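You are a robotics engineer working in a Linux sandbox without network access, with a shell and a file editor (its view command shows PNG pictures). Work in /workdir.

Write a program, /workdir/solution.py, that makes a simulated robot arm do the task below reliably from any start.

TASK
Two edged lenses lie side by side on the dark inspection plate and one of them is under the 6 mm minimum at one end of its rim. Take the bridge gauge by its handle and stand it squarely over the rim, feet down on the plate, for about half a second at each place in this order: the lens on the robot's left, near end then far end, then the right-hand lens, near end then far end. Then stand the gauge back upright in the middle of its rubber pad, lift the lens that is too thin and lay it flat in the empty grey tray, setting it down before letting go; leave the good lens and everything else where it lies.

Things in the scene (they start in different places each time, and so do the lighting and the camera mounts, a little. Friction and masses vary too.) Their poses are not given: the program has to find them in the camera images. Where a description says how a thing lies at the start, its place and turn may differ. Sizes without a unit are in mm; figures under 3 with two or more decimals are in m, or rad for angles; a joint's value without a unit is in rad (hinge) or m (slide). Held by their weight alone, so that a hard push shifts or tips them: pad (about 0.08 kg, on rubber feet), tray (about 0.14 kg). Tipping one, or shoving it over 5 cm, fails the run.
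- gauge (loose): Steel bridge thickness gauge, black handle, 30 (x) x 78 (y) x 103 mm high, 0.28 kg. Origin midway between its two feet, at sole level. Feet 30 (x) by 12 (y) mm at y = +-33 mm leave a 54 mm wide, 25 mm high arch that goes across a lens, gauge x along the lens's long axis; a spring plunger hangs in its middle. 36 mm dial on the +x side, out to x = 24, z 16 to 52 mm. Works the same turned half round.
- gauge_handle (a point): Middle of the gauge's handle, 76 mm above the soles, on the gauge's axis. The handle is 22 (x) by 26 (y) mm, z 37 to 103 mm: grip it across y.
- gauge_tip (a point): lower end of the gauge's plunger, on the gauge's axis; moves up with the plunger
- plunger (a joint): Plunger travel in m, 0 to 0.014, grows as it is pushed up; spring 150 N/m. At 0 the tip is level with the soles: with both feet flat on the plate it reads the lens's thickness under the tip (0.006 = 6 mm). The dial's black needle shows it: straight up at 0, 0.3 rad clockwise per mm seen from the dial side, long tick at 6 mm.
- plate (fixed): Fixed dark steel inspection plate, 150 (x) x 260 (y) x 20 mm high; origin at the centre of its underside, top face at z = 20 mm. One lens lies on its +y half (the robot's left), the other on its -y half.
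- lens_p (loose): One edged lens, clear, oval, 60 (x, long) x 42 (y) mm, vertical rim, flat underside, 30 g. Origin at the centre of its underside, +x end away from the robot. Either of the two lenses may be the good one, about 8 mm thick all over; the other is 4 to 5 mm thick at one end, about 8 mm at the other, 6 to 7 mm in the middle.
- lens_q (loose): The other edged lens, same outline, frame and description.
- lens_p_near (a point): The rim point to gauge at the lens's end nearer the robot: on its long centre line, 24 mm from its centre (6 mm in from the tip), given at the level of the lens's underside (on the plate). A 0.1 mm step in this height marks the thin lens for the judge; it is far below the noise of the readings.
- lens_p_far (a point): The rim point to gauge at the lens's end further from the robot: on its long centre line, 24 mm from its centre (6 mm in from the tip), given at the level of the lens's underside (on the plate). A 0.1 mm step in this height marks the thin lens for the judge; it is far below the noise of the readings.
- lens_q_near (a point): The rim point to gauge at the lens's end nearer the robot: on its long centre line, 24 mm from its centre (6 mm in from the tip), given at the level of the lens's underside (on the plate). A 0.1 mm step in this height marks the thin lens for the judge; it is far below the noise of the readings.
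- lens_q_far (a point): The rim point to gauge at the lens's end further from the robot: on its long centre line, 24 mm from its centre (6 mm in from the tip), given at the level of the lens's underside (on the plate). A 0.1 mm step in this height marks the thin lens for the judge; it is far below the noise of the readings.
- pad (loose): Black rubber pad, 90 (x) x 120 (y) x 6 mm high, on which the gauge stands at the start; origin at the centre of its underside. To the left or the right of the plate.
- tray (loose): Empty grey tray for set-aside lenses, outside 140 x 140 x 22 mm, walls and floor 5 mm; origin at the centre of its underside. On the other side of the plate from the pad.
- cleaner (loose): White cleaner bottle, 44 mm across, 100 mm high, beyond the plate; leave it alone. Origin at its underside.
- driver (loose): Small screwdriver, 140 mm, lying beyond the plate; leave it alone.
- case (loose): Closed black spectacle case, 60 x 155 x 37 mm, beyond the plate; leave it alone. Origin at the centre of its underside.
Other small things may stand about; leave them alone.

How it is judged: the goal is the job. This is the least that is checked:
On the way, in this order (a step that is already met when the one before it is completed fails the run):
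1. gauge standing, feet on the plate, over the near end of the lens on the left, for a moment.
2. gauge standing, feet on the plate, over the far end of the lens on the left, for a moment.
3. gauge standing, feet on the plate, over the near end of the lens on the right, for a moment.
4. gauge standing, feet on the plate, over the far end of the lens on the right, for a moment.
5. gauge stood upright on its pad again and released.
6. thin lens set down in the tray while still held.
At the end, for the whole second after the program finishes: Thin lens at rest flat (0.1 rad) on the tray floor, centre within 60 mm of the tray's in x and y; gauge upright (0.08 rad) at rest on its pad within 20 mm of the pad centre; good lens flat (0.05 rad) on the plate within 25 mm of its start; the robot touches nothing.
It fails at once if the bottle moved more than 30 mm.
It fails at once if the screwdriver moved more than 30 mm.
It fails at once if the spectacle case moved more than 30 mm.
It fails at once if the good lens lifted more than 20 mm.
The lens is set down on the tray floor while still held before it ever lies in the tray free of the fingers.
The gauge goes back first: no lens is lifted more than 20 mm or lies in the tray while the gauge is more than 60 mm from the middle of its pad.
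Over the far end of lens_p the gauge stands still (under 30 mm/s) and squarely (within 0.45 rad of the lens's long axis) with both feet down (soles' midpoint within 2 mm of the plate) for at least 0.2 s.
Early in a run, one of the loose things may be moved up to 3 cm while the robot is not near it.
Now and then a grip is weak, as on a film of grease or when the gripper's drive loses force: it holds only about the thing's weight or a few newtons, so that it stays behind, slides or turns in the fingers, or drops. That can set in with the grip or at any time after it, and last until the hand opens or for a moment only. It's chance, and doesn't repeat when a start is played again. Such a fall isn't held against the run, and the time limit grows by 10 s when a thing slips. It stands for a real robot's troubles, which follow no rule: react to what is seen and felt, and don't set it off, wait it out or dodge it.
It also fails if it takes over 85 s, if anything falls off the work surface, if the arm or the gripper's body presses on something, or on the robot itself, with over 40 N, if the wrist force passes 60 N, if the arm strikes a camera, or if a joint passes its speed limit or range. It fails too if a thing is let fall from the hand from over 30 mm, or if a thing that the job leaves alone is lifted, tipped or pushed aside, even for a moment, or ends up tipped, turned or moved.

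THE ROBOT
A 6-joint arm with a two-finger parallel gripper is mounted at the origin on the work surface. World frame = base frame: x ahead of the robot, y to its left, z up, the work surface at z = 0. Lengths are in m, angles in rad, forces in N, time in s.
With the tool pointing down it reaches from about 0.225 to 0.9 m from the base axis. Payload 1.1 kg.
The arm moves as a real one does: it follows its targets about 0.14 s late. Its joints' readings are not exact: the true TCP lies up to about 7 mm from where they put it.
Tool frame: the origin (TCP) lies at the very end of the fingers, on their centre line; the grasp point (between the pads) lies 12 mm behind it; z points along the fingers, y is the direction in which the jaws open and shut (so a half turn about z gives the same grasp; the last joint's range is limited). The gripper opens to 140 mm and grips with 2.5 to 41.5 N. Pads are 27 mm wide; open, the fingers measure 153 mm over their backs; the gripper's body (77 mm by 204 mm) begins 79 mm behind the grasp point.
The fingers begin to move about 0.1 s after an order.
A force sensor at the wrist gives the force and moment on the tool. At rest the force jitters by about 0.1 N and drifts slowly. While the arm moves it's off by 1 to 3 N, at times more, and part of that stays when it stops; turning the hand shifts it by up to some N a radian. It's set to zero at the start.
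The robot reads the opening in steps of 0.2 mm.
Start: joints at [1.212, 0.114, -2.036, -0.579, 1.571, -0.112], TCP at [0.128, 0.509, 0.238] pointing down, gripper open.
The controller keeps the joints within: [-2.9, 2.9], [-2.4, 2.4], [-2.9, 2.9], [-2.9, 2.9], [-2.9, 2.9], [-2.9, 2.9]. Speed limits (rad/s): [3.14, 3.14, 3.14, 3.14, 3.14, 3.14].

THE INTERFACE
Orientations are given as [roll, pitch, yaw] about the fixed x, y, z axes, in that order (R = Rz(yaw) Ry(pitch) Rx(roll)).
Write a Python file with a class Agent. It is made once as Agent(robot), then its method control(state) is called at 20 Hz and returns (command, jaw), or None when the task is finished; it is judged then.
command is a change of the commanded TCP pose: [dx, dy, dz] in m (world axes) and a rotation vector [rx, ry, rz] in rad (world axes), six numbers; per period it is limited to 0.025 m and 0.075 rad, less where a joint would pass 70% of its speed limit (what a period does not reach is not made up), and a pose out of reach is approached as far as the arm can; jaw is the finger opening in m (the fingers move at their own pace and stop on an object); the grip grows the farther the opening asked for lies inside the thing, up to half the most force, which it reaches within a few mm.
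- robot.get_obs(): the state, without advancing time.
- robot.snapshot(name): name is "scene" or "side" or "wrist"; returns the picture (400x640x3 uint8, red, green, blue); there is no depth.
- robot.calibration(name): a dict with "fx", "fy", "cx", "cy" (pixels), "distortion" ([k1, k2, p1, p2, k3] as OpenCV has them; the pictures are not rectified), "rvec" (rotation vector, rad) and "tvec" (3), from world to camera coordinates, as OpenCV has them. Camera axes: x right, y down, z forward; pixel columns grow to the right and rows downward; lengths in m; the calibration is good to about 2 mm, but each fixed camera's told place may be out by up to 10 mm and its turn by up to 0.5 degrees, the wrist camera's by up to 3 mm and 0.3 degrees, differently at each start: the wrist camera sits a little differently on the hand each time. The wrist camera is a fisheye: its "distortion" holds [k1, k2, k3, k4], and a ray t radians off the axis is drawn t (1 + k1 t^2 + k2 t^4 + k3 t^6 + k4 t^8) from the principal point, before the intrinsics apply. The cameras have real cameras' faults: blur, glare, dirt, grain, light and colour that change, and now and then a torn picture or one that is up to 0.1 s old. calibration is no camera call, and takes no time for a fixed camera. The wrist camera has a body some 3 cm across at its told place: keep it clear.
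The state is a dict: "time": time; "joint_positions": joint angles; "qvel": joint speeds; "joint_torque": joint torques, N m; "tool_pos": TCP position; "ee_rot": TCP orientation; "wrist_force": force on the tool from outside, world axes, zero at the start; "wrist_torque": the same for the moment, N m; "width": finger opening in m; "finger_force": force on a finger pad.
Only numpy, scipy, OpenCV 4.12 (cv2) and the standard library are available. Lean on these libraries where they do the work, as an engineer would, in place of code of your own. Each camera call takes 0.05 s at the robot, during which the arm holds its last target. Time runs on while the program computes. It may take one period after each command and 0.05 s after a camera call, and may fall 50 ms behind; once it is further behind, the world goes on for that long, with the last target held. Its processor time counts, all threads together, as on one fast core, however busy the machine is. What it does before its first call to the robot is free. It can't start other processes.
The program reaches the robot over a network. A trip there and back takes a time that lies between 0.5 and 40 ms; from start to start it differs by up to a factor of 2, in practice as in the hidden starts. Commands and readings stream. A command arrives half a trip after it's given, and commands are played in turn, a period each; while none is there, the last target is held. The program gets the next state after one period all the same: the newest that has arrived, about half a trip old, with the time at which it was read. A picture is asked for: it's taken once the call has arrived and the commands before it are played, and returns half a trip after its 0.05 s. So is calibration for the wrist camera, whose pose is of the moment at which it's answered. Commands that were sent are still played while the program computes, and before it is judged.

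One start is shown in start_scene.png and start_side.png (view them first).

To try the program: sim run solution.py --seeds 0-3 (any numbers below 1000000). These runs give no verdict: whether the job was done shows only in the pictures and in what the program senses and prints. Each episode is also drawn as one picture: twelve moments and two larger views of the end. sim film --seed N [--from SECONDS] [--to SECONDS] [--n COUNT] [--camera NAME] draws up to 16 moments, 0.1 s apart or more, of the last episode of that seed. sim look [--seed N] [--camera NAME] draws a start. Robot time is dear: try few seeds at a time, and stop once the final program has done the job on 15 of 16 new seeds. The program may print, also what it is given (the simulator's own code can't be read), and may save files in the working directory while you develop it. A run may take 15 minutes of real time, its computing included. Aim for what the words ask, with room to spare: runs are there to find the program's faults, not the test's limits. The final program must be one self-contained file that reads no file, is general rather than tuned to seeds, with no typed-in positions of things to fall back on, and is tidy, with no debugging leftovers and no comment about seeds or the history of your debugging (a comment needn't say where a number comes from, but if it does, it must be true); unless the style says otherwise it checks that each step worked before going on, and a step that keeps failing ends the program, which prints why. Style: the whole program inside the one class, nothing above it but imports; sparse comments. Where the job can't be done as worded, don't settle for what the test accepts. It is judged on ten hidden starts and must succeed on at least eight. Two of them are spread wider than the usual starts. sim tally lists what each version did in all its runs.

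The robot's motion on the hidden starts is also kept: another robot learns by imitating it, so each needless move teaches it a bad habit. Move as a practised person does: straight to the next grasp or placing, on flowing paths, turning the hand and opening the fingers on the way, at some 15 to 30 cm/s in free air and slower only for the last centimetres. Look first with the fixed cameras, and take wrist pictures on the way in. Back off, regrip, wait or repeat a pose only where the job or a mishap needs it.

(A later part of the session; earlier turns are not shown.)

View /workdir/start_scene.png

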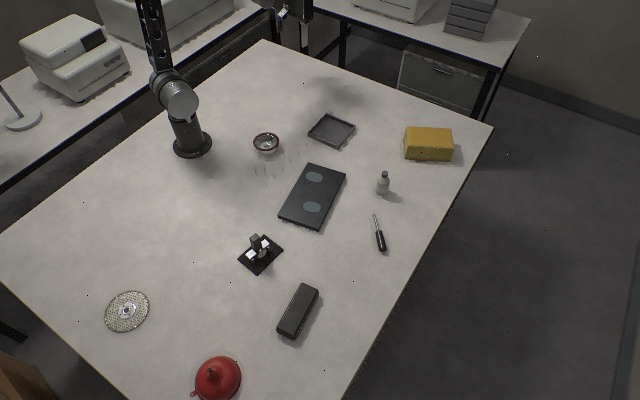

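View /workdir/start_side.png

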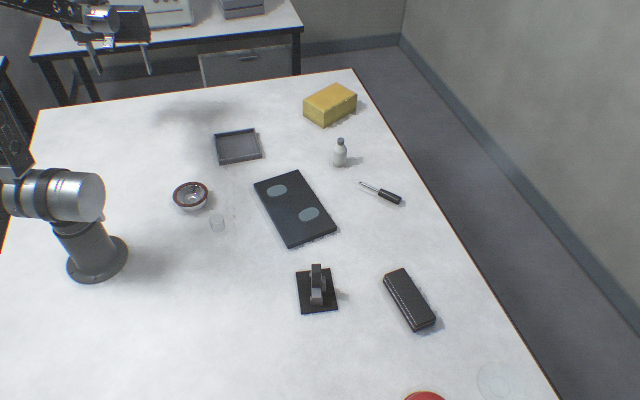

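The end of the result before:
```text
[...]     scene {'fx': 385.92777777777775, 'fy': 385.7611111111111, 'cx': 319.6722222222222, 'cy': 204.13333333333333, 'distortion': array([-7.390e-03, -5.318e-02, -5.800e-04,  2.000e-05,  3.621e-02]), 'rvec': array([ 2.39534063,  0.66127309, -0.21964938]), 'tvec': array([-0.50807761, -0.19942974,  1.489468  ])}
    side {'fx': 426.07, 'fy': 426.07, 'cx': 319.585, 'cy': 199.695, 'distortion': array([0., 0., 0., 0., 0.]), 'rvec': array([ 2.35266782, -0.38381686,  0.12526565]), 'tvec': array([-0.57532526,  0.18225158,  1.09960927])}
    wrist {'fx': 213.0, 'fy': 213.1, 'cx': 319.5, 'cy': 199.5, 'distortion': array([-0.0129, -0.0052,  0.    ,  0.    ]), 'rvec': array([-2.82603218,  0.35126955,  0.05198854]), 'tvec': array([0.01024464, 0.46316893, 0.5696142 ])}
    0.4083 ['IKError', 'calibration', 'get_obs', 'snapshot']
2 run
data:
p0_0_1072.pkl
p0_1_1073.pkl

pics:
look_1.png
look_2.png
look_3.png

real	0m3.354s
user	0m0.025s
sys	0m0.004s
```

```bash
cd /workdir; sed -i '/print/d; /for n in (.scene.,.side.,.wrist.): $/d' dev/probe0.py; cat dev/probe0.py; sim run dev/probe0.py --seeds 2-19 | grep -c ran; ls data
cat > dev/geo.py <<'E'
import pickle,glob,numpy as np,cv2
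from scipy.spatial.transform import Rotation as Ro
fs=sorted(glob.glob('/workdir/data/p0_*'),key=lambda f:int(f.split('_')[-1][:-4]))
for f in fs[:3]:
    d=pickle.load(open(f,'rb'))
    for n in ('scene','side','wrist'):
        c=d[n][0];R=cv2.Rodrigues(np.array(c['rvec']))[0];p=-R.T@c['tvec'];print(n,p)
    Rt=Ro.from_euler('xyz',d['st']['ee_rot']).as_matrix()
    print(Rt.T@(p-d['st']['tool_pos']));print(Rt.T@R.T)
E
python3 dev/geo.py
```

```text
import numpy as np, cv2, pickle, time, os
class Agent:
    def __init__(s, robot):
        s.r=robot
    def control(s, st):
        r=s.r
        d={'st':st}
        for n in ('scene','side','wrist'):
            d[n]=(r.calibration(n),[r.snapshot(n) for _ in range(2)])
        k=len([f for f in os.listdir('/workdir/data') if f.startswith('p0_')])
        pickle.dump(d,open('/workdir/data/p0_%d_%d.pkl'%(k,os.getpid()),'wb'))
        return None
18
p0_0_1072.pkl
p0_10_4166.pkl
p0_11_4172.pkl
p0_12_4169.pkl
p0_13_4175.pkl
p0_14_5524.pkl
p0_15_5521.pkl
p0_16_5527.pkl
p0_17_5530.pkl
p0_18_6729.pkl
p0_19_6732.pkl
p0_1_1073.pkl
p0_2_1702.pkl
p0_3_1701.pkl
p0_4_1706.pkl
p0_5_1704.pkl
p0_6_2915.pkl
p0_7_2909.pkl
p0_8_2918.pkl
p0_9_2912.pkl
scene [ 0.97735549 -0.6537789   1.09007667]
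side [ 0.3711579  -0.79383951  0.89479908]
wrist [0.13905739 0.59301258 0.40998813]
[ 0.08430243 -0.00999319 -0.17285364]
[[-5.03143680e-04 -9.57465710e-01 -2.88546636e-01]
 [ 9.99999725e-01 -6.38966044e-04  3.76523313e-04]
 [-5.44879664e-04 -2.88546367e-01  9.57465768e-01]]
scene [ 0.98187937 -0.67402427  1.04787126]
side [ 0.37083618 -0.7799264   0.90969813]
wrist [0.13905743 0.59301248 0.40998778]
[ 0.08430264 -0.00999226 -0.17285552]
[[-4.99700012e-04 -9.57466310e-01 -2.88544651e-01]
 [ 9.99999727e-01 -6.35742238e-04  3.77764407e-04]
 [-5.45136715e-04 -2.88544383e-01  9.57466366e-01]]
scene [ 0.98559594 -0.66345522  1.0742862 ]
side [ 0.35166067 -0.7836295   0.91736273]
wrist [0.13905918 0.59301205 0.40998847]
[ 0.08430288 -0.0099895  -0.17285447]
[[-5.04434801e-04 -9.57465186e-01 -2.88548371e-01]
 [ 9.99999724e-01 -6.40388875e-04  3.76766611e-04]
 [-5.45524080e-04 -2.88548101e-01  9.57465245e-01]]
```

```bash
cd /workdir; cat > dev/common.py <<'E'
import pickle,glob,numpy as np,cv2
from scipy.spatial.transform import Rotation as Ro
fs=sorted(glob.glob('/workdir/data/p0_*'),key=lambda f:int(f.split('_')[-1][:-4]))
def load(i): return pickle.load(open(fs[i],'rb'))
def ortho(c,img,z,x0=0.2,x1=0.95,y0=-0.55,y1=0.55,res=0.002):
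    xs=np.arange(x1,x0,-res);ys=np.arange(y1,y0,-res)
    X,Y=np.meshgrid(xs,ys,indexing='ij')
    P=np.stack([X,Y,np.full_like(X,z)],-1).reshape(-1,3)
    K=np.array([[c['fx'],0,c['cx']],[0,c['fy'],c['cy']],[0,0,1]])
    uv=cv2.projectPoints(P,c['rvec'],c['tvec'],K,c['distortion'])[0].reshape(*X.shape,2).astype(np.float32)
    return cv2.remap(img,uv[...,0],uv[...,1],cv2.INTER_CUBIC)
def save(n,im): cv2.imwrite('/workdir/pics/'+n,im[...,::-1] if im.ndim==3 else im)
def grid(ims,nc):
    ims=list(ims)
    while len(ims)%nc: ims.append(np.zeros_like(ims[0]))
    return np.vstack([np.hstack(ims[i:i+nc]) for i in range(0,len(ims),nc)])
E
cd dev; python3 -c "
from common import *
for k in range(2):
  ims=[]
  for i in range(10*k,10*k+10):
    d=load(i)
    for n in ('scene','side'): ims.append(ortho(d[n][0],d[n][1][0],0.01,res=0.0024))
  save('o%d.png'%k,grid(ims,4))
"
```

View /workdir/pics/o0.png

View /workdir/pics/o1.png

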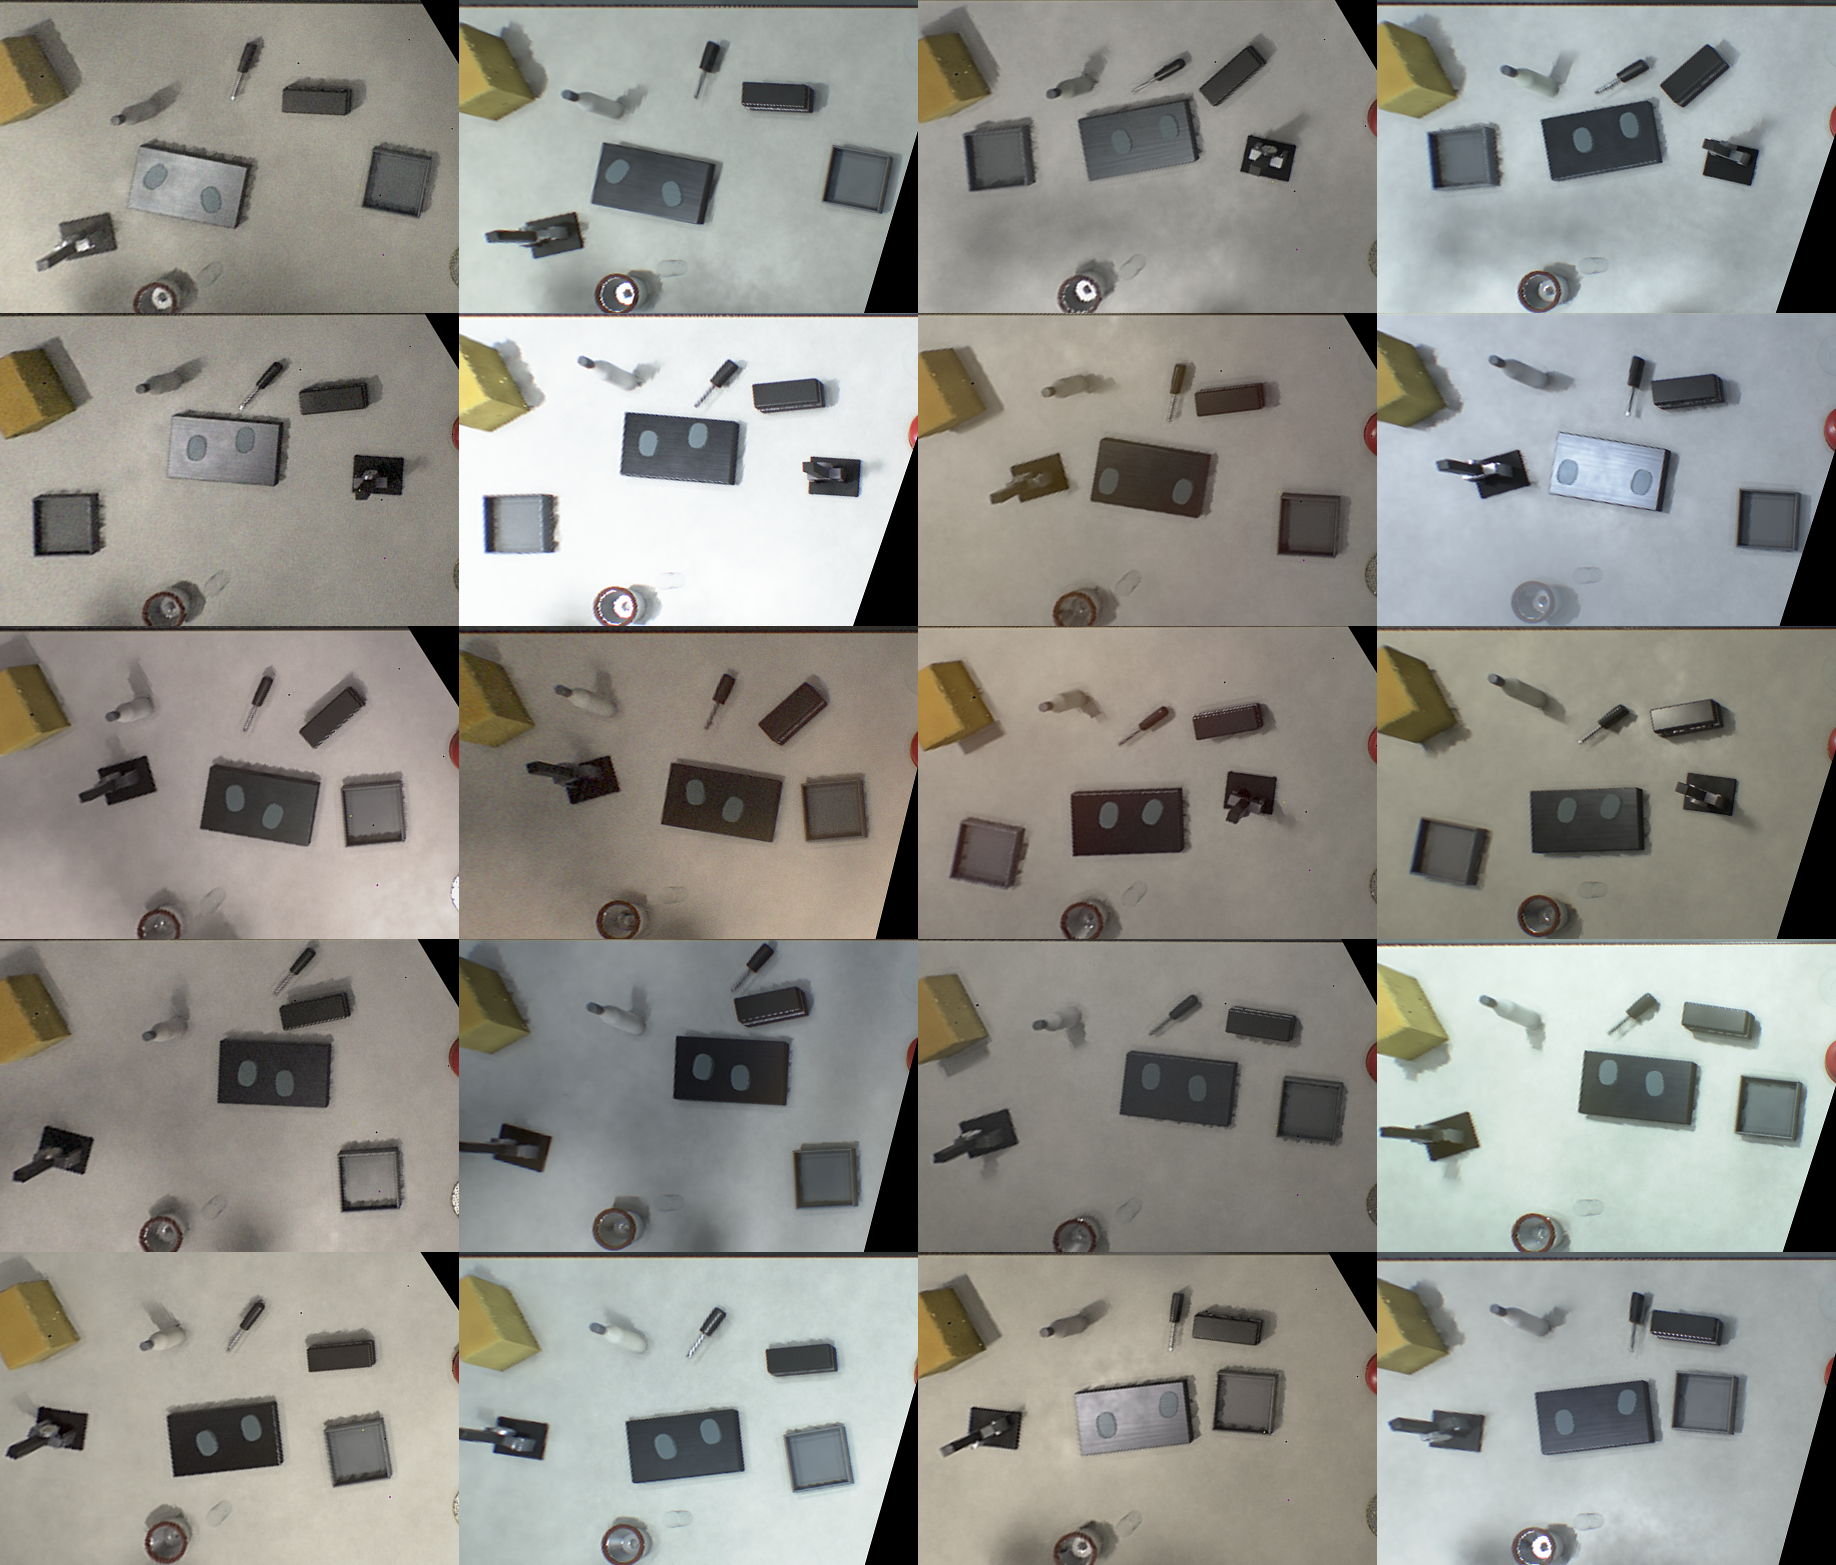

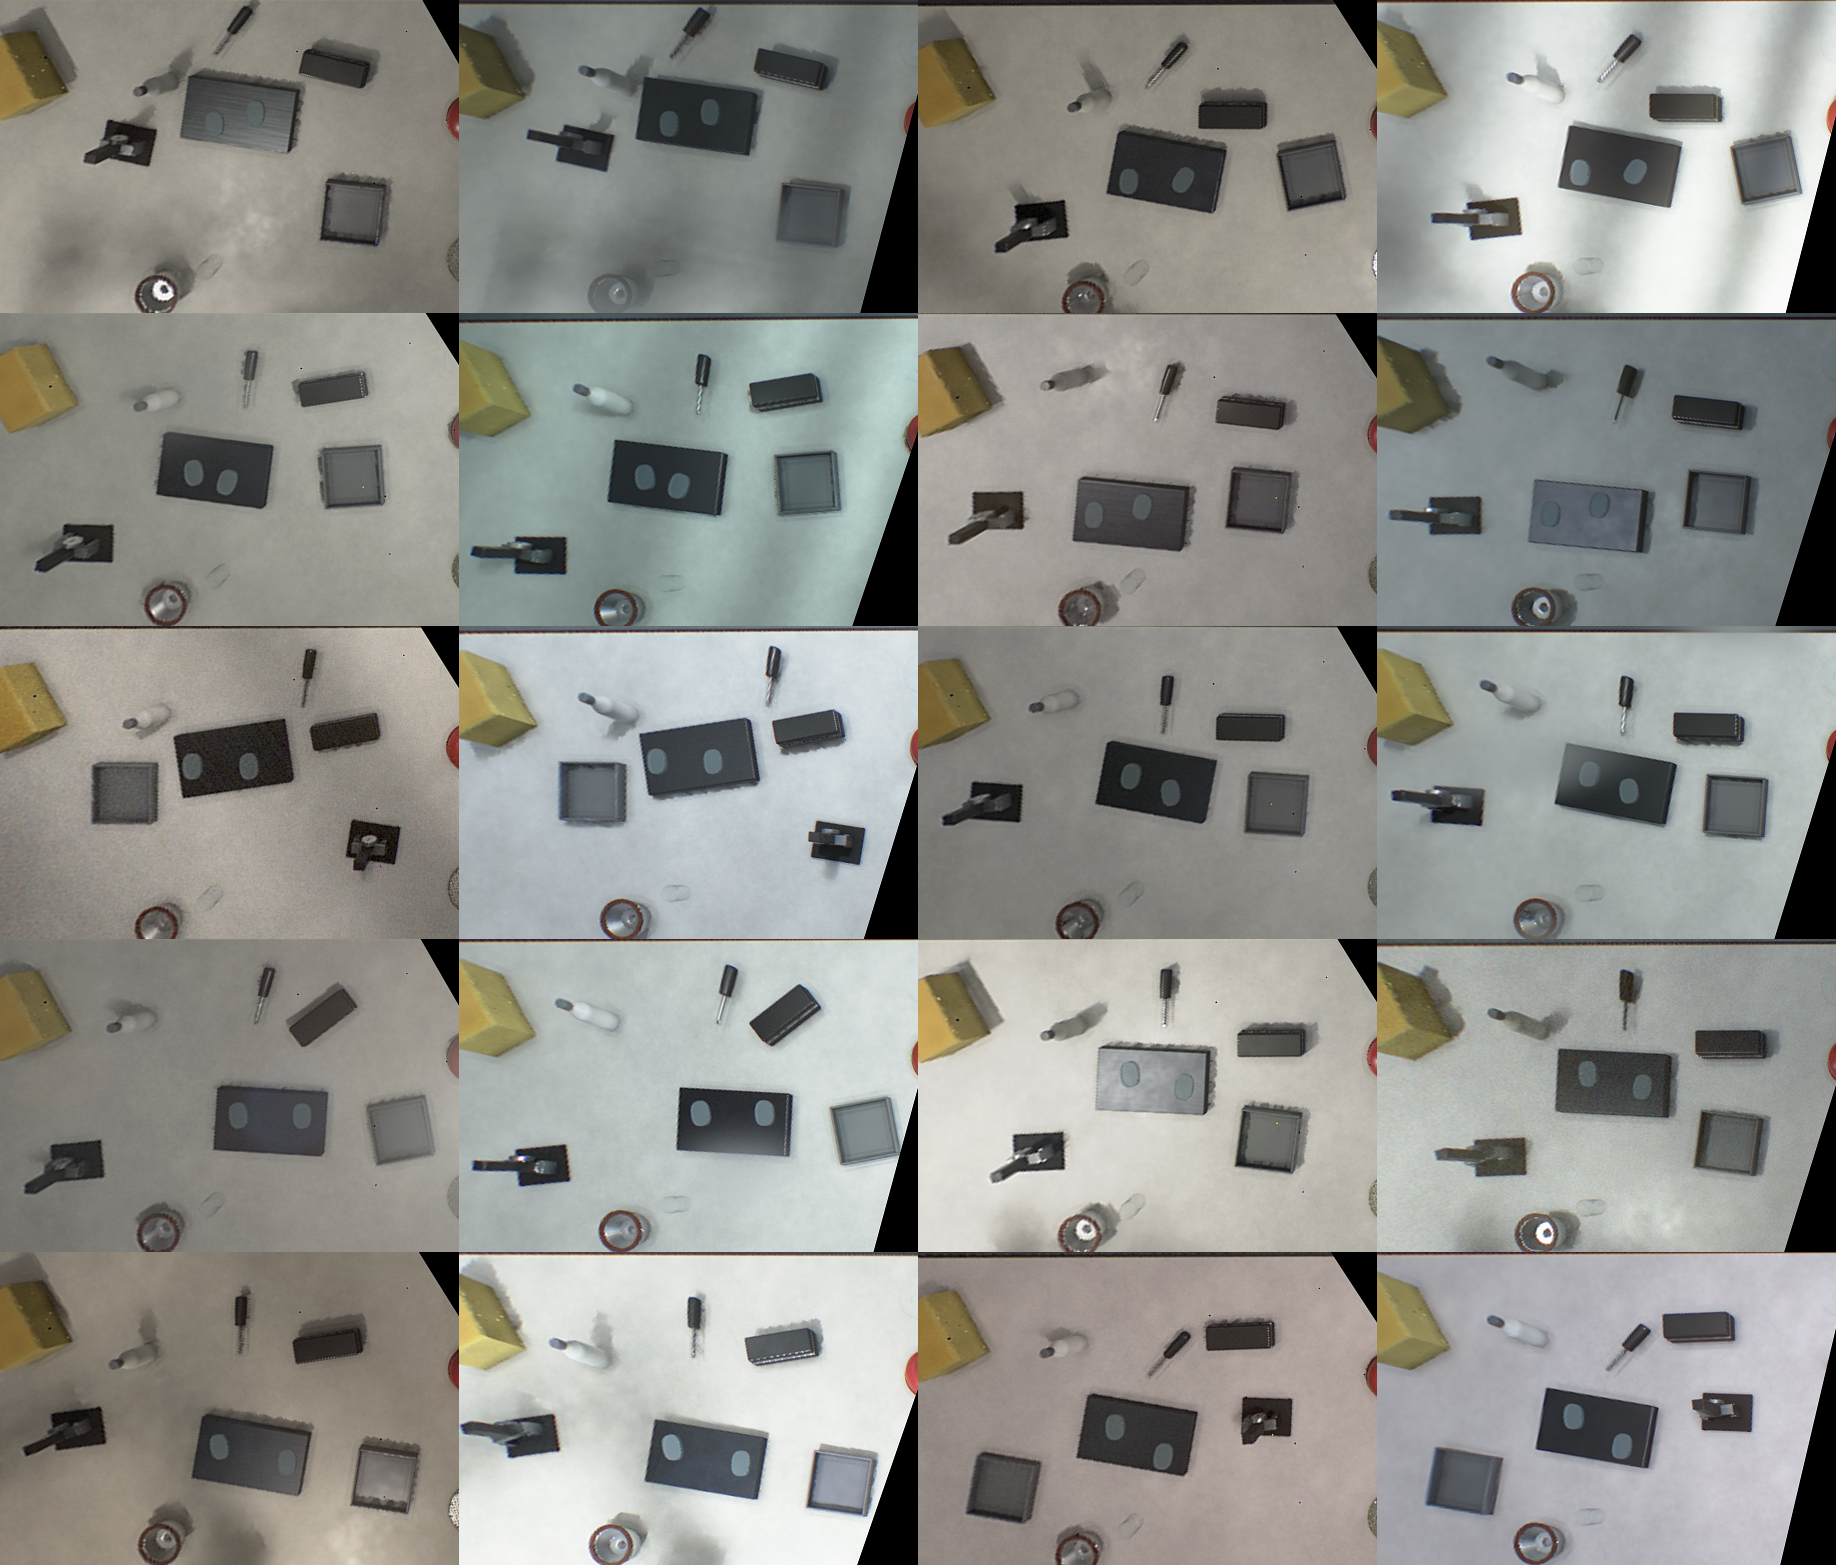

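```bash
cd /workdir/dev; cat > coarse.py <<'E'
from common import *
import time
cv2.setNumThreads(1)
def cam_of(c,fish=False):
    return dict(R=cv2.Rodrigues(np.array(c['rvec'],float))[0],t=np.array(c['tvec'],float),f=np.array([c['fx'],c['fy']]),c=np.array([c['cx'],c['cy']]),k=np.array(c['distortion'],float),fish=fish)
def project(cam,P):
    Q=P@cam['R'].T+cam['t'];k=cam['k']
    if cam['fish']:
        r=np.hypot(Q[...,0],Q[...,1])+1e-9;t=np.arctan2(r,Q[...,2]);t2=t*t
        s=t*(1+t2*(k[0]+t2*(k[1]+t2*(k[2]+t2*k[3]))))/r
    else:
        r2=(Q[...,0]**2+Q[...,1]**2)/Q[...,2]**2
        s=(1+r2*(k[0]+r2*(k[1]+r2*k[4])))/Q[...,2]
    return Q[...,:2]*s[...,None]*cam['f']+cam['c']
def top(cam,img,ctr,z,half,res):
    xs=ctr[0]+np.arange(-round(half[0]/res),round(half[0]/res)+1)*res
    ys=ctr[1]+np.arange(-round(half[1]/res),round(half[1]/res)+1)*res
    X,Y=np.meshgrid(xs,ys)
    uv=project(cam,np.dstack([X,Y,np.full_like(X,z)])).astype(np.float32)
    return cv2.remap(img,uv,None,cv2.INTER_LINEAR,borderMode=cv2.BORDER_REPLICATE),xs,ys
def rect_scores(T,size,res,yaws,cap=0.25):
    gx=cv2.Sobel(T,cv2.CV_32F,1,0)/8;gy=cv2.Sobel(T,cv2.CV_32F,0,1)/8
    m=np.hypot(gx,gy)+0.04; gx/=m; gy/=m
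    h,w=T.shape;pad=45;out=[]
    for a in yaws:
        c,s=np.cos(a),np.sin(a)
        sides=[]
        for ax,(n,t) in enumerate((((c,s),(-s,c)),((-s,c),(c,s)))):
            g=gx*n[0]+gy*n[1]
            g=g*np.abs(g)
            L=size[1-ax]/res*0.45
            K=np.zeros((2*int(L)+3,)*2,np.float32);o=int(L)+1
            for u in np.linspace(-L,L,14): K[int(round(o+u*t[1])),int(round(o+u*t[0]))]+=1/14
            f=cv2.filter2D(g,-1,K)
            for sg in (1,-1):
                d=sg*size[ax]/2/res
                M=np.float32([[1,0,-d*n[0]],[0,1,-d*n[1]]])
                sides.append(sg*cv2.warpAffine(f,M,(w,h)))
        sides=np.array(sides)
        out.append(sides.mean(0)+sides.min(0)*0.5)
    return np.array(out)
if __name__=='__main__':
  ims=[]
  for i in range(20):
    d=load(i);t0=time.time();res=0.005
    yaws=np.arange(-0.6,0.61,0.1)
    line=''
    for n in ('scene','side'):
        cam=cam_of(d[n][0]);g=np.log(cv2.cvtColor(d[n][1][0],cv2.COLOR_RGB2GRAY).astype(np.float32)+10)
        g=cv2.GaussianBlur(g,(0,0),0.7)
        im=d[n][1][0].copy()
        for size,z in (((.15,.26),.015),((.14,.14),.015),((.09,.12),.004)):
            T,xs,ys=top(cam,g,(0.53,0),z,(0.36,0.62),res)
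            S=rect_scores(T,size,res,yaws)
            k,r,c=np.unravel_index(S.argmax(),S.shape)
            line+=' | %.3f %.3f %.1f %.2f'%(xs[c],ys[r],yaws[k],S.max())
        line+='\n  '
    print(i,line,time.time()-t0)
E
python3 coarse.py
```

```text
0  | 0.505 -0.460 -0.2 0.36 | 0.520 -0.405 -0.2 0.42 | 0.380 0.345 0.2 0.76
   | 0.510 0.075 -0.2 0.59 | 0.520 -0.410 -0.2 0.76 | 0.385 0.330 0.2 0.84
   0.4489114284515381
1  | 0.620 0.015 0.2 0.61 | 0.575 0.350 0.1 0.42 | 0.570 -0.285 -0.2 1.16
   | 0.610 0.005 0.2 0.94 | 0.605 0.070 0.2 0.55 | 0.560 -0.295 -0.2 1.02
   0.40609049797058105
2  | 0.445 0.335 -0.0 0.44 | 0.445 0.385 -0.0 0.67 | 0.560 -0.355 -0.1 1.16
   | 0.625 0.015 -0.1 0.71 | 0.630 0.080 -0.1 0.48 | 0.560 -0.350 -0.1 0.98
   0.4420044422149658
3  | 0.560 -0.010 -0.2 0.88 | 0.445 -0.390 -0.1 0.82 | 0.555 0.265 0.3 0.82
   | 0.445 -0.445 -0.1 0.44 | 0.455 -0.395 -0.1 0.81 | 0.565 0.260 0.3 0.97
   0.4133453369140625
4  | 0.525 -0.080 -0.1 0.80 | 0.505 -0.345 0.1 0.64 | 0.580 0.250 0.3 0.97
   | 0.525 -0.085 -0.1 0.86 | 0.505 -0.355 0.1 0.78 | 0.585 0.245 0.3 0.95
   0.41396141052246094
5  | 0.485 0.045 -0.0 1.03 | 0.475 0.105 -0.0 0.56 | 0.545 -0.245 -0.1 0.95
   | 0.485 0.040 -0.0 1.01 | 0.480 0.105 -0.0 0.52 | 0.550 -0.245 -0.1 1.09
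   0.4062788486480713
6  | 0.630 -0.110 -0.0 1.08 | 0.635 -0.045 -0.0 0.62 | 0.440 0.405 -0.2 0.97
   | 0.635 -0.110 -0.0 0.84 | 0.640 -0.040 -0.0 0.72 | 0.450 0.410 -0.3 0.87
   0.40421271324157715
7  | 0.595 -0.080 -0.1 0.92 | 0.545 -0.395 -0.1 0.79 | 0.480 0.390 0.3 0.79
   | 0.590 -0.080 -0.1 0.81 | 0.540 -0.395 -0.1 0.73 | 0.475 0.385 0.4 0.92
   0.4025125503540039
8  | 0.505 0.005 0.1 1.17 | 0.475 -0.310 0.2 0.65 | 0.525 0.415 -0.2 0.99
   | 0.485 0.005 0.1 0.95 | 0.460 -0.315 0.2 0.73 | 0.505 0.410 -0.1 0.86
   0.3994288444519043
9  | 0.590 -0.295 -0.1 0.41 | 0.595 -0.240 -0.1 0.82 | 0.530 0.375 -0.1 1.07
   | 0.550 0.020 0.1 0.73 | 0.585 -0.240 -0.1 0.65 | 0.520 0.365 -0.1 0.80
   0.41161417961120605
10  | 0.680 -0.030 -0.1 0.60 | 0.445 -0.300 -0.1 0.68 | 0.605 0.250 -0.2 1.01
   | 0.670 -0.025 -0.1 0.64 | 0.680 0.040 -0.1 0.63 | 0.595 0.255 -0.2 0.90
   0.4132654666900635
11  | 0.540 -0.050 -0.2 0.91 | 0.535 -0.395 0.2 0.79 | 0.420 0.260 0.1 1.00
   | 0.550 -0.040 -0.2 0.72 | 0.545 -0.385 0.2 0.86 | 0.425 0.275 0.1 0.94
   0.41506314277648926
12  | 0.575 0.030 -0.1 1.07 | 0.560 -0.290 0.1 0.86 | 0.395 0.350 -0.1 0.79
   | 0.555 0.060 -0.1 0.85 | 0.540 -0.290 0.1 0.84 | 0.370 0.365 -0.0 0.97
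   0.45411109924316406
13  | 0.475 0.035 -0.1 0.92 | 0.505 -0.270 -0.1 0.86 | 0.475 0.365 -0.0 1.02
   | 0.500 -0.215 -0.1 0.60 | 0.495 -0.270 -0.1 0.80 | 0.465 0.370 -0.0 0.93
   0.4403247833251953
14  | 0.635 -0.015 0.1 0.88 | 0.555 0.245 -0.0 0.66 | 0.430 -0.340 -0.1 1.09
   | 0.635 -0.030 0.1 0.75 | 0.550 0.220 -0.0 0.57 | 0.430 -0.355 -0.1 1.03
   0.40995264053344727
15  | 0.580 -0.025 -0.2 1.09 | 0.525 -0.310 -0.1 0.84 | 0.525 0.375 -0.1 0.92
   | 0.570 -0.030 -0.2 0.79 | 0.515 -0.315 -0.1 0.89 | 0.520 0.365 -0.1 0.87
   0.4015038013458252
16  | 0.520 -0.100 -0.1 0.86 | 0.495 -0.410 0.2 0.59 | 0.415 0.375 0.1 0.80
   | 0.515 -0.105 -0.0 0.77 | 0.490 -0.430 0.2 0.81 | 0.405 0.360 0.1 0.94
   0.3992769718170166
17  | 0.485 -0.250 -0.2 0.46 | 0.475 -0.295 -0.1 0.79 | 0.440 0.270 -0.0 1.01
   | 0.605 -0.025 -0.1 0.72 | 0.460 -0.300 -0.1 0.63 | 0.425 0.260 -0.0 0.86
   0.3965740203857422
18  | 0.470 -0.060 -0.2 0.71 | 0.410 -0.375 -0.1 0.58 | 0.525 0.370 0.1 0.95
   | 0.455 -0.050 -0.1 0.67 | 0.400 -0.370 -0.1 0.53 | 0.510 0.385 0.1 0.85
   0.40238022804260254
19  | 0.515 0.020 -0.2 0.92 | 0.390 0.340 -0.2 0.47 | 0.555 -0.285 -0.0 1.08
   | 0.530 0.030 -0.2 0.79 | 0.405 0.355 -0.2 0.55 | 0.570 -0.285 -0.0 0.95
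   0.40868091583251953
```

```bash
cd /workdir/dev; cat > coarse2.py <<'E'
from coarse import *
def outline_scores(cam,gray,ctr,half,res,yaws,boxes):
    """score[yaw,y,x] of a dark upright box's silhouette"""
    tops={z:top(cam,gray,ctr,z,half,res) for z in {0.0}|{b[2] for b in boxes}}
    _,xs,ys=tops[0.0];h,w=len(ys),len(xs)
    eye=-cam['R'].T@cam['t']
    n=int(np.hypot(h,w))|1
    grads={}
    for z,(T,_,_) in tops.items():
        gx=cv2.Sobel(T,cv2.CV_32F,1,0,scale=1/8);gy=cv2.Sobel(T,cv2.CV_32F,0,1,scale=1/8)
        m=cv2.magnitude(gx,gy)+0.04
        grads[z]=(gx/m,gy/m)
    out=np.zeros((len(boxes),len(yaws),h,w),np.float32)
    X,Y=np.meshgrid(xs.astype(np.float32),ys.astype(np.float32))
    for k,a in enumerate(yaws):
        axes=np.array([[np.cos(a),np.sin(a)],[-np.sin(a),np.cos(a)]],np.float32)
        for b,box in enumerate(boxes):
            sides=[]
            for ax in (0,1):
                nn,t=axes[ax],axes[1-ax]
                g0,g1=[grads[z][0]*nn[0]+grads[z][1]*nn[1] for z in (0.0,box[2])]
                ahead=(eye[0]-X)*nn[0]+(eye[1]-Y)*nn[1]>0
                for sg in (1,-1):
                    g=sg*np.where(ahead==(sg>0),g0,g1)
                    g=cv2.copyMakeBorder(g*np.where(g>0,g,-box[3]*g*-1),40,40,40,40,cv2.BORDER_CONSTANT)
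                    acc=0
                    for u in np.linspace(-.44,.44,10):
                        dx,dy=np.round((sg*nn*box[ax]/2+u*t*box[1-ax])/res).astype(int)+40
                        acc=acc+g[dy:dy+h,dx:dx+w]
                    sides.append(acc/10)
            out[b,k]=sum(sides)/4+0.5*np.minimum.reduce(sides)
    return out,xs,ys
if __name__=='__main__':
  for i in range(20):
    d=load(i);t0=time.time();res=0.005
    yaws=np.arange(-0.6,0.61,0.1)
    line='';SS=[]
    boxes=((.15,.26,.02,.5),(.14,.14,.02,0),(.09,.12,.0,0))
    for n in ('scene','side'):
        cam=cam_of(d[n][0]);g=np.log(cv2.cvtColor(d[n][1][0],cv2.COLOR_RGB2GRAY).astype(np.float32)+10)
        g=cv2.GaussianBlur(g,(0,0),0.7)
        S,xs,ys=outline_scores(cam,g,(0.53,0),(0.36,0.62),res,yaws,boxes)
        for s in S:
            k,r,c=np.unravel_index(s.argmax(),s.shape)
            line+=' | %.3f %.3f %.1f %.2f'%(xs[c],ys[r],yaws[k],s.max())
        line+='\n  '
    print(i,line,time.time()-t0)
E
python3 coarse2.py
```

```text
0  | 0.505 0.090 -0.2 0.44 | 0.515 -0.405 -0.2 0.87 | 0.380 0.350 0.2 0.80
   | 0.510 0.080 -0.2 1.11 | 0.520 -0.410 -0.2 0.99 | 0.385 0.335 0.2 0.91
   0.14461708068847656
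1  | 0.615 0.020 0.2 0.87 | 0.575 0.355 0.1 0.96 | 0.565 -0.285 -0.2 1.23
   | 0.610 0.010 0.2 1.16 | 0.570 0.340 0.1 1.04 | 0.565 -0.290 -0.2 1.08
   0.13657069206237793
2  | 0.625 0.010 -0.1 0.63 | 0.445 0.390 -0.0 1.16 | 0.560 -0.355 -0.1 1.15
   | 0.625 0.020 -0.1 1.20 | 0.445 0.405 -0.0 1.08 | 0.560 -0.345 -0.1 1.02
   0.13765883445739746
3  | 0.555 -0.010 -0.2 1.08 | 0.445 -0.390 -0.1 0.97 | 0.550 0.270 0.3 0.85
   | 0.570 -0.025 -0.2 0.46 | 0.455 -0.390 -0.1 1.07 | 0.565 0.265 0.3 1.07
   0.13379120826721191
4  | 0.525 -0.075 -0.2 1.11 | 0.505 -0.345 0.1 1.06 | 0.575 0.255 0.3 1.02
   | 0.530 -0.080 -0.2 1.08 | 0.515 -0.350 0.1 0.99 | 0.585 0.250 0.3 1.03
   0.1354227066040039
5  | 0.480 0.045 -0.0 1.13 | 0.405 0.385 -0.2 0.99 | 0.545 -0.245 -0.2 1.01
   | 0.485 0.045 -0.0 1.07 | 0.410 0.375 -0.2 1.01 | 0.550 -0.245 -0.2 1.09
   0.13799619674682617
6  | 0.630 -0.110 -0.0 1.14 | 0.375 -0.340 0.1 1.08 | 0.440 0.405 -0.3 1.03
   | 0.635 -0.105 -0.0 1.19 | 0.380 -0.330 0.1 0.85 | 0.450 0.415 -0.2 0.87
   0.1326289176940918
7  | 0.590 -0.075 -0.1 1.09 | 0.545 -0.395 -0.1 0.96 | 0.480 0.390 0.3 0.87
   | 0.590 -0.080 -0.1 1.11 | 0.540 -0.395 -0.1 0.97 | 0.480 0.390 0.3 0.95
   0.13461089134216309
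8  | 0.500 0.010 0.1 1.17 | 0.475 -0.310 0.1 0.98 | 0.525 0.420 -0.2 1.02
   | 0.485 0.005 0.1 1.18 | 0.460 -0.315 0.1 0.98 | 0.505 0.415 -0.1 0.91
   0.1304638385772705
9  | 0.555 0.035 0.1 0.65 | 0.595 -0.240 -0.1 0.98 | 0.525 0.375 -0.1 1.11
   | 0.555 0.025 0.1 1.09 | 0.590 -0.240 -0.1 1.02 | 0.525 0.370 -0.1 0.81
   0.12952637672424316
10  | 0.680 -0.030 -0.1 0.80 | 0.445 -0.300 -0.1 0.97 | 0.605 0.250 -0.2 1.07
   | 0.670 -0.025 -0.1 1.06 | 0.440 -0.295 -0.1 0.68 | 0.600 0.260 -0.2 0.98
   0.1272597312927246
11  | 0.540 -0.045 -0.2 1.19 | 0.535 -0.395 0.2 1.12 | 0.415 0.265 0.1 1.05
   | 0.550 -0.035 -0.2 1.17 | 0.550 -0.385 0.2 1.05 | 0.425 0.280 0.1 0.94
   0.12807226181030273
12  | 0.575 0.035 -0.1 1.08 | 0.560 -0.295 0.1 0.95 | 0.395 0.350 -0.0 0.79
   | 0.555 0.050 -0.1 1.20 | 0.540 -0.290 0.1 1.08 | 0.370 0.370 -0.0 0.94
   0.13011670112609863
13  | 0.470 0.040 -0.1 1.11 | 0.505 -0.270 -0.1 1.02 | 0.470 0.370 -0.0 1.02
   | 0.465 0.045 -0.1 0.82 | 0.495 -0.265 -0.1 1.09 | 0.465 0.375 -0.0 0.93
   0.13072848320007324
14  | 0.635 -0.010 0.2 1.17 | 0.550 0.250 -0.0 1.09 | 0.425 -0.340 -0.2 1.11
   | 0.635 -0.030 0.2 1.10 | 0.550 0.230 -0.0 0.98 | 0.430 -0.355 -0.2 1.11
   0.13506078720092773
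15  | 0.575 -0.020 -0.2 1.25 | 0.525 -0.310 -0.1 1.11 | 0.525 0.375 -0.1 0.93
   | 0.570 -0.025 -0.2 1.10 | 0.515 -0.310 -0.1 1.15 | 0.520 0.370 -0.1 0.88
   0.13298368453979492
16  | 0.515 -0.100 -0.1 1.09 | 0.495 -0.410 0.2 0.83 | 0.415 0.375 0.1 0.79
   | 0.510 -0.110 -0.1 1.11 | 0.490 -0.425 0.2 1.02 | 0.410 0.365 0.1 0.95
   0.13069701194763184
17  | 0.615 -0.015 -0.0 0.81 | 0.475 -0.295 -0.1 0.98 | 0.435 0.275 -0.0 0.99
   | 0.605 -0.020 -0.0 1.08 | 0.460 -0.295 -0.1 1.06 | 0.430 0.265 -0.0 0.84
   0.13196539878845215
18  | 0.465 -0.055 -0.2 1.10 | 0.410 -0.375 -0.1 0.89 | 0.520 0.375 0.1 0.94
   | 0.455 -0.045 -0.2 1.14 | 0.400 -0.370 -0.1 0.84 | 0.510 0.390 0.2 0.86
   0.1292095184326172
19  | 0.515 0.025 -0.2 1.20 | 0.385 0.345 -0.2 1.11 | 0.550 -0.280 -0.0 1.07
   | 0.530 0.020 -0.2 1.21 | 0.400 0.340 -0.2 1.07 | 0.570 -0.285 -0.0 0.94
   0.13356971740722656
```

```bash
cd /workdir/dev; cat > probe1.py <<'E'
import sys; sys.path.insert(0,'/workdir/dev')
import numpy as np, cv2, pickle, os
from scipy.spatial.transform import Rotation as Ro
from coarse2 import outline_scores,cam_of
class Agent:
    def __init__(s, robot):
        s.r=robot; s.g=s.run(); s.log=[]; s.shots=[]; s.p=None; s.jaw=0.14
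    def control(s, st):
        s.st=st; s.log.append((st,None if s.p is None else s.p.copy()))
        if s.p is None: s.p=np.array(st['tool_pos']); s.R=Ro.from_euler('xyz',st['ee_rot'])
        try: p,R=next(s.g)
        except StopIteration:
            pickle.dump((s.log,s.shots),open('/workdir/data/p1_%d.pkl'%os.getpid(),'wb')); return None
        c=np.r_[p-s.p,(R*s.R.inv()).as_rotvec()]; s.p,s.R=p,R
        return c,s.jaw
    def move(s,p,R,T):
        p0,R0=s.p.copy(),s.R; rv=(R*R0.inv()).as_rotvec(); n=int(T*20)
        for i in range(1,n+1):
            u=i/n;u=u*u*(3-2*u)
            yield p0+(np.array(p)-p0)*u, Ro.from_rotvec(rv*u)*R0
    def hold(s,n):
        for i in range(n): yield s.p,s.R
    def shot(s,name):
        yield from s.hold(7)
        s.shots.append((name,s.r.snapshot('wrist'),s.r.calibration('wrist'),s.st))
    def run(s):
        yaws=np.arange(-0.6,0.61,0.1);boxes=((.15,.26,.02,.5),(.14,.14,.02,0),(.09,.12,.0,0));res=[]
        for n in ('scene','side'):
            cam=cam_of(s.r.calibration(n));g=np.log(cv2.cvtColor(s.r.snapshot(n),cv2.COLOR_RGB2GRAY).astype(np.float32)+10)
            S,xs,ys=outline_scores(cam,cv2.GaussianBlur(g,(0,0),0.7),(0.53,0),(0.36,0.62),0.005,yaws,boxes)
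            res.append([])
            for q in S:
                k,r,c=np.unravel_index(q.argmax(),q.shape); res[-1].append((xs[c],ys[r],yaws[k]))
        plate,tray,pad=np.mean(res,0); print(plate,tray,pad)
        s.shots.append(('coarse',plate,tray,pad))
        O=lambda yaw,t: Ro.from_euler('xyz',[np.pi,t,yaw])
        s.jaw=0.09
        yield from s.move([pad[0]+.03,pad[1],0.2],O(pad[2],.35),3)
        yield from s.shot('g200')
        yield from s.move([pad[0]+.02,pad[1],0.13],O(pad[2],.35),.7)
        yield from s.shot('g130')
        yield from s.move([pad[0]-.004,pad[1],0.072],O(pad[2],.35),.7)
        yield from s.shot('g70')
        yield from s.move([pad[0],pad[1],0.14],O(pad[2],.35),.7)
        yield from s.move([plate[0],plate[1],0.11],O(plate[2],.35),1.6)
        yield from s.shot('plate')
        yield from s.move([plate[0],plate[1],0.08],O(plate[2],0),.8)
        yield from s.shot('plate0')
        yield from s.move([tray[0],tray[1],0.08],O(tray[2],0),1.6)
        yield from s.shot('tray')
E
cd ..; sim run dev/probe1.py --seeds 0-1; cd dev; python3 -c "
from common import *
for k,f in enumerate(sorted(glob.glob('../data/p1_*'))):
  log,sh=pickle.load(open(f,'rb'))
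  save('w%d.png'%k,grid([s[1] for s in sh[1:]],3))
  for s in sh[1:]: print(s[0],s[3]['tool_pos'],s[3]['joint_positions'].round(2),s[3]['wrist_force'].round(2))
"
```

View /workdir/pics/w0.png

View /workdir/pics/w1.png

```text
seed 0: ran (13.29 s, 0.05 s of it while the program computed)
  peaks (forces smoothed over 0.04 s; joint_speed as a share of its limit): {'wrist_N': 0.93, 'joint_speed': 0.36}
  printed:
    [ 0.5075  0.085  -0.2   ] [ 0.5175 -0.4075 -0.2   ] [0.3825 0.3425 0.2   ]
seed 1: ran (13.2 s, 0.06 s of it while the program computed)
  peaks (forces smoothed over 0.04 s; joint_speed as a share of its limit): {'wrist_N': 0.74, 'joint_speed': 0.37}
  printed:
    [0.6125 0.015  0.2   ] [0.5725 0.3475 0.1   ] [ 0.565  -0.2875 -0.2   ]
seed 0 drawn, picture: /workdir/pics/film_22_0.png
seed 1 drawn, picture: /workdir/pics/film_22_1.png
2 run
g200 [0.41257277 0.34335486 0.20118717] [ 0.54  0.31 -1.8  -0.2   1.68  0.32] [ 0.53 -0.28 -0.33]
g130 [0.40321223 0.34321421 0.13138366] [ 0.54  0.39 -1.9  -0.39  1.69  0.32] [ 0.21 -0.82  0.15]
g70 [0.37903068 0.34335526 0.07334244] [ 0.57  0.46 -2.   -0.57  1.69  0.35] [ 0.6  -0.55 -0.33]
plate [0.50765554 0.08607943 0.11123368] [ 0.02  0.4  -1.95 -0.44  1.64  0.21] [ 0.56 -0.46 -0.33]
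plate0 [0.50852016 0.08522443 0.08162555] [ 0.05  0.41 -2.23 -1.07  1.57  0.25] [ 0.62 -0.99  0.25]
tray [ 0.51763951 -0.40599223  0.08107461] [-0.75  0.62 -1.81 -0.86  1.57 -0.56] [ 0.49 -0.96 -0.19]
g200 [ 0.59468907 -0.2867887   0.20157205] [-0.5   0.57 -1.38 -0.05  1.47 -0.29] [-0.95  0.24  0.16]
g130 [ 0.58557354 -0.28683773  0.13135314] [-0.51  0.63 -1.49 -0.22  1.47 -0.29] [-0.54 -0.13  0.09]
g70 [ 0.56155739 -0.28694798  0.07334514] [-0.53  0.67 -1.61 -0.38  1.46 -0.31] [-0.56  0.16  0.22]
plate [0.61282983 0.01526659 0.11124848] [-0.04  0.58 -1.64 -0.31  1.49 -0.23] [-0.47 -0.17  0.27]
plate0 [0.61338271 0.01621712 0.08171827] [-0.07  0.55 -1.95 -0.93  1.57 -0.27] [-0.29  0.03  0.41]
tray [0.57282519 0.34768539 0.08114789] [ 0.46  0.64 -1.78 -0.84  1.57  0.36] [-0.59 -0.12 -0.04]
```

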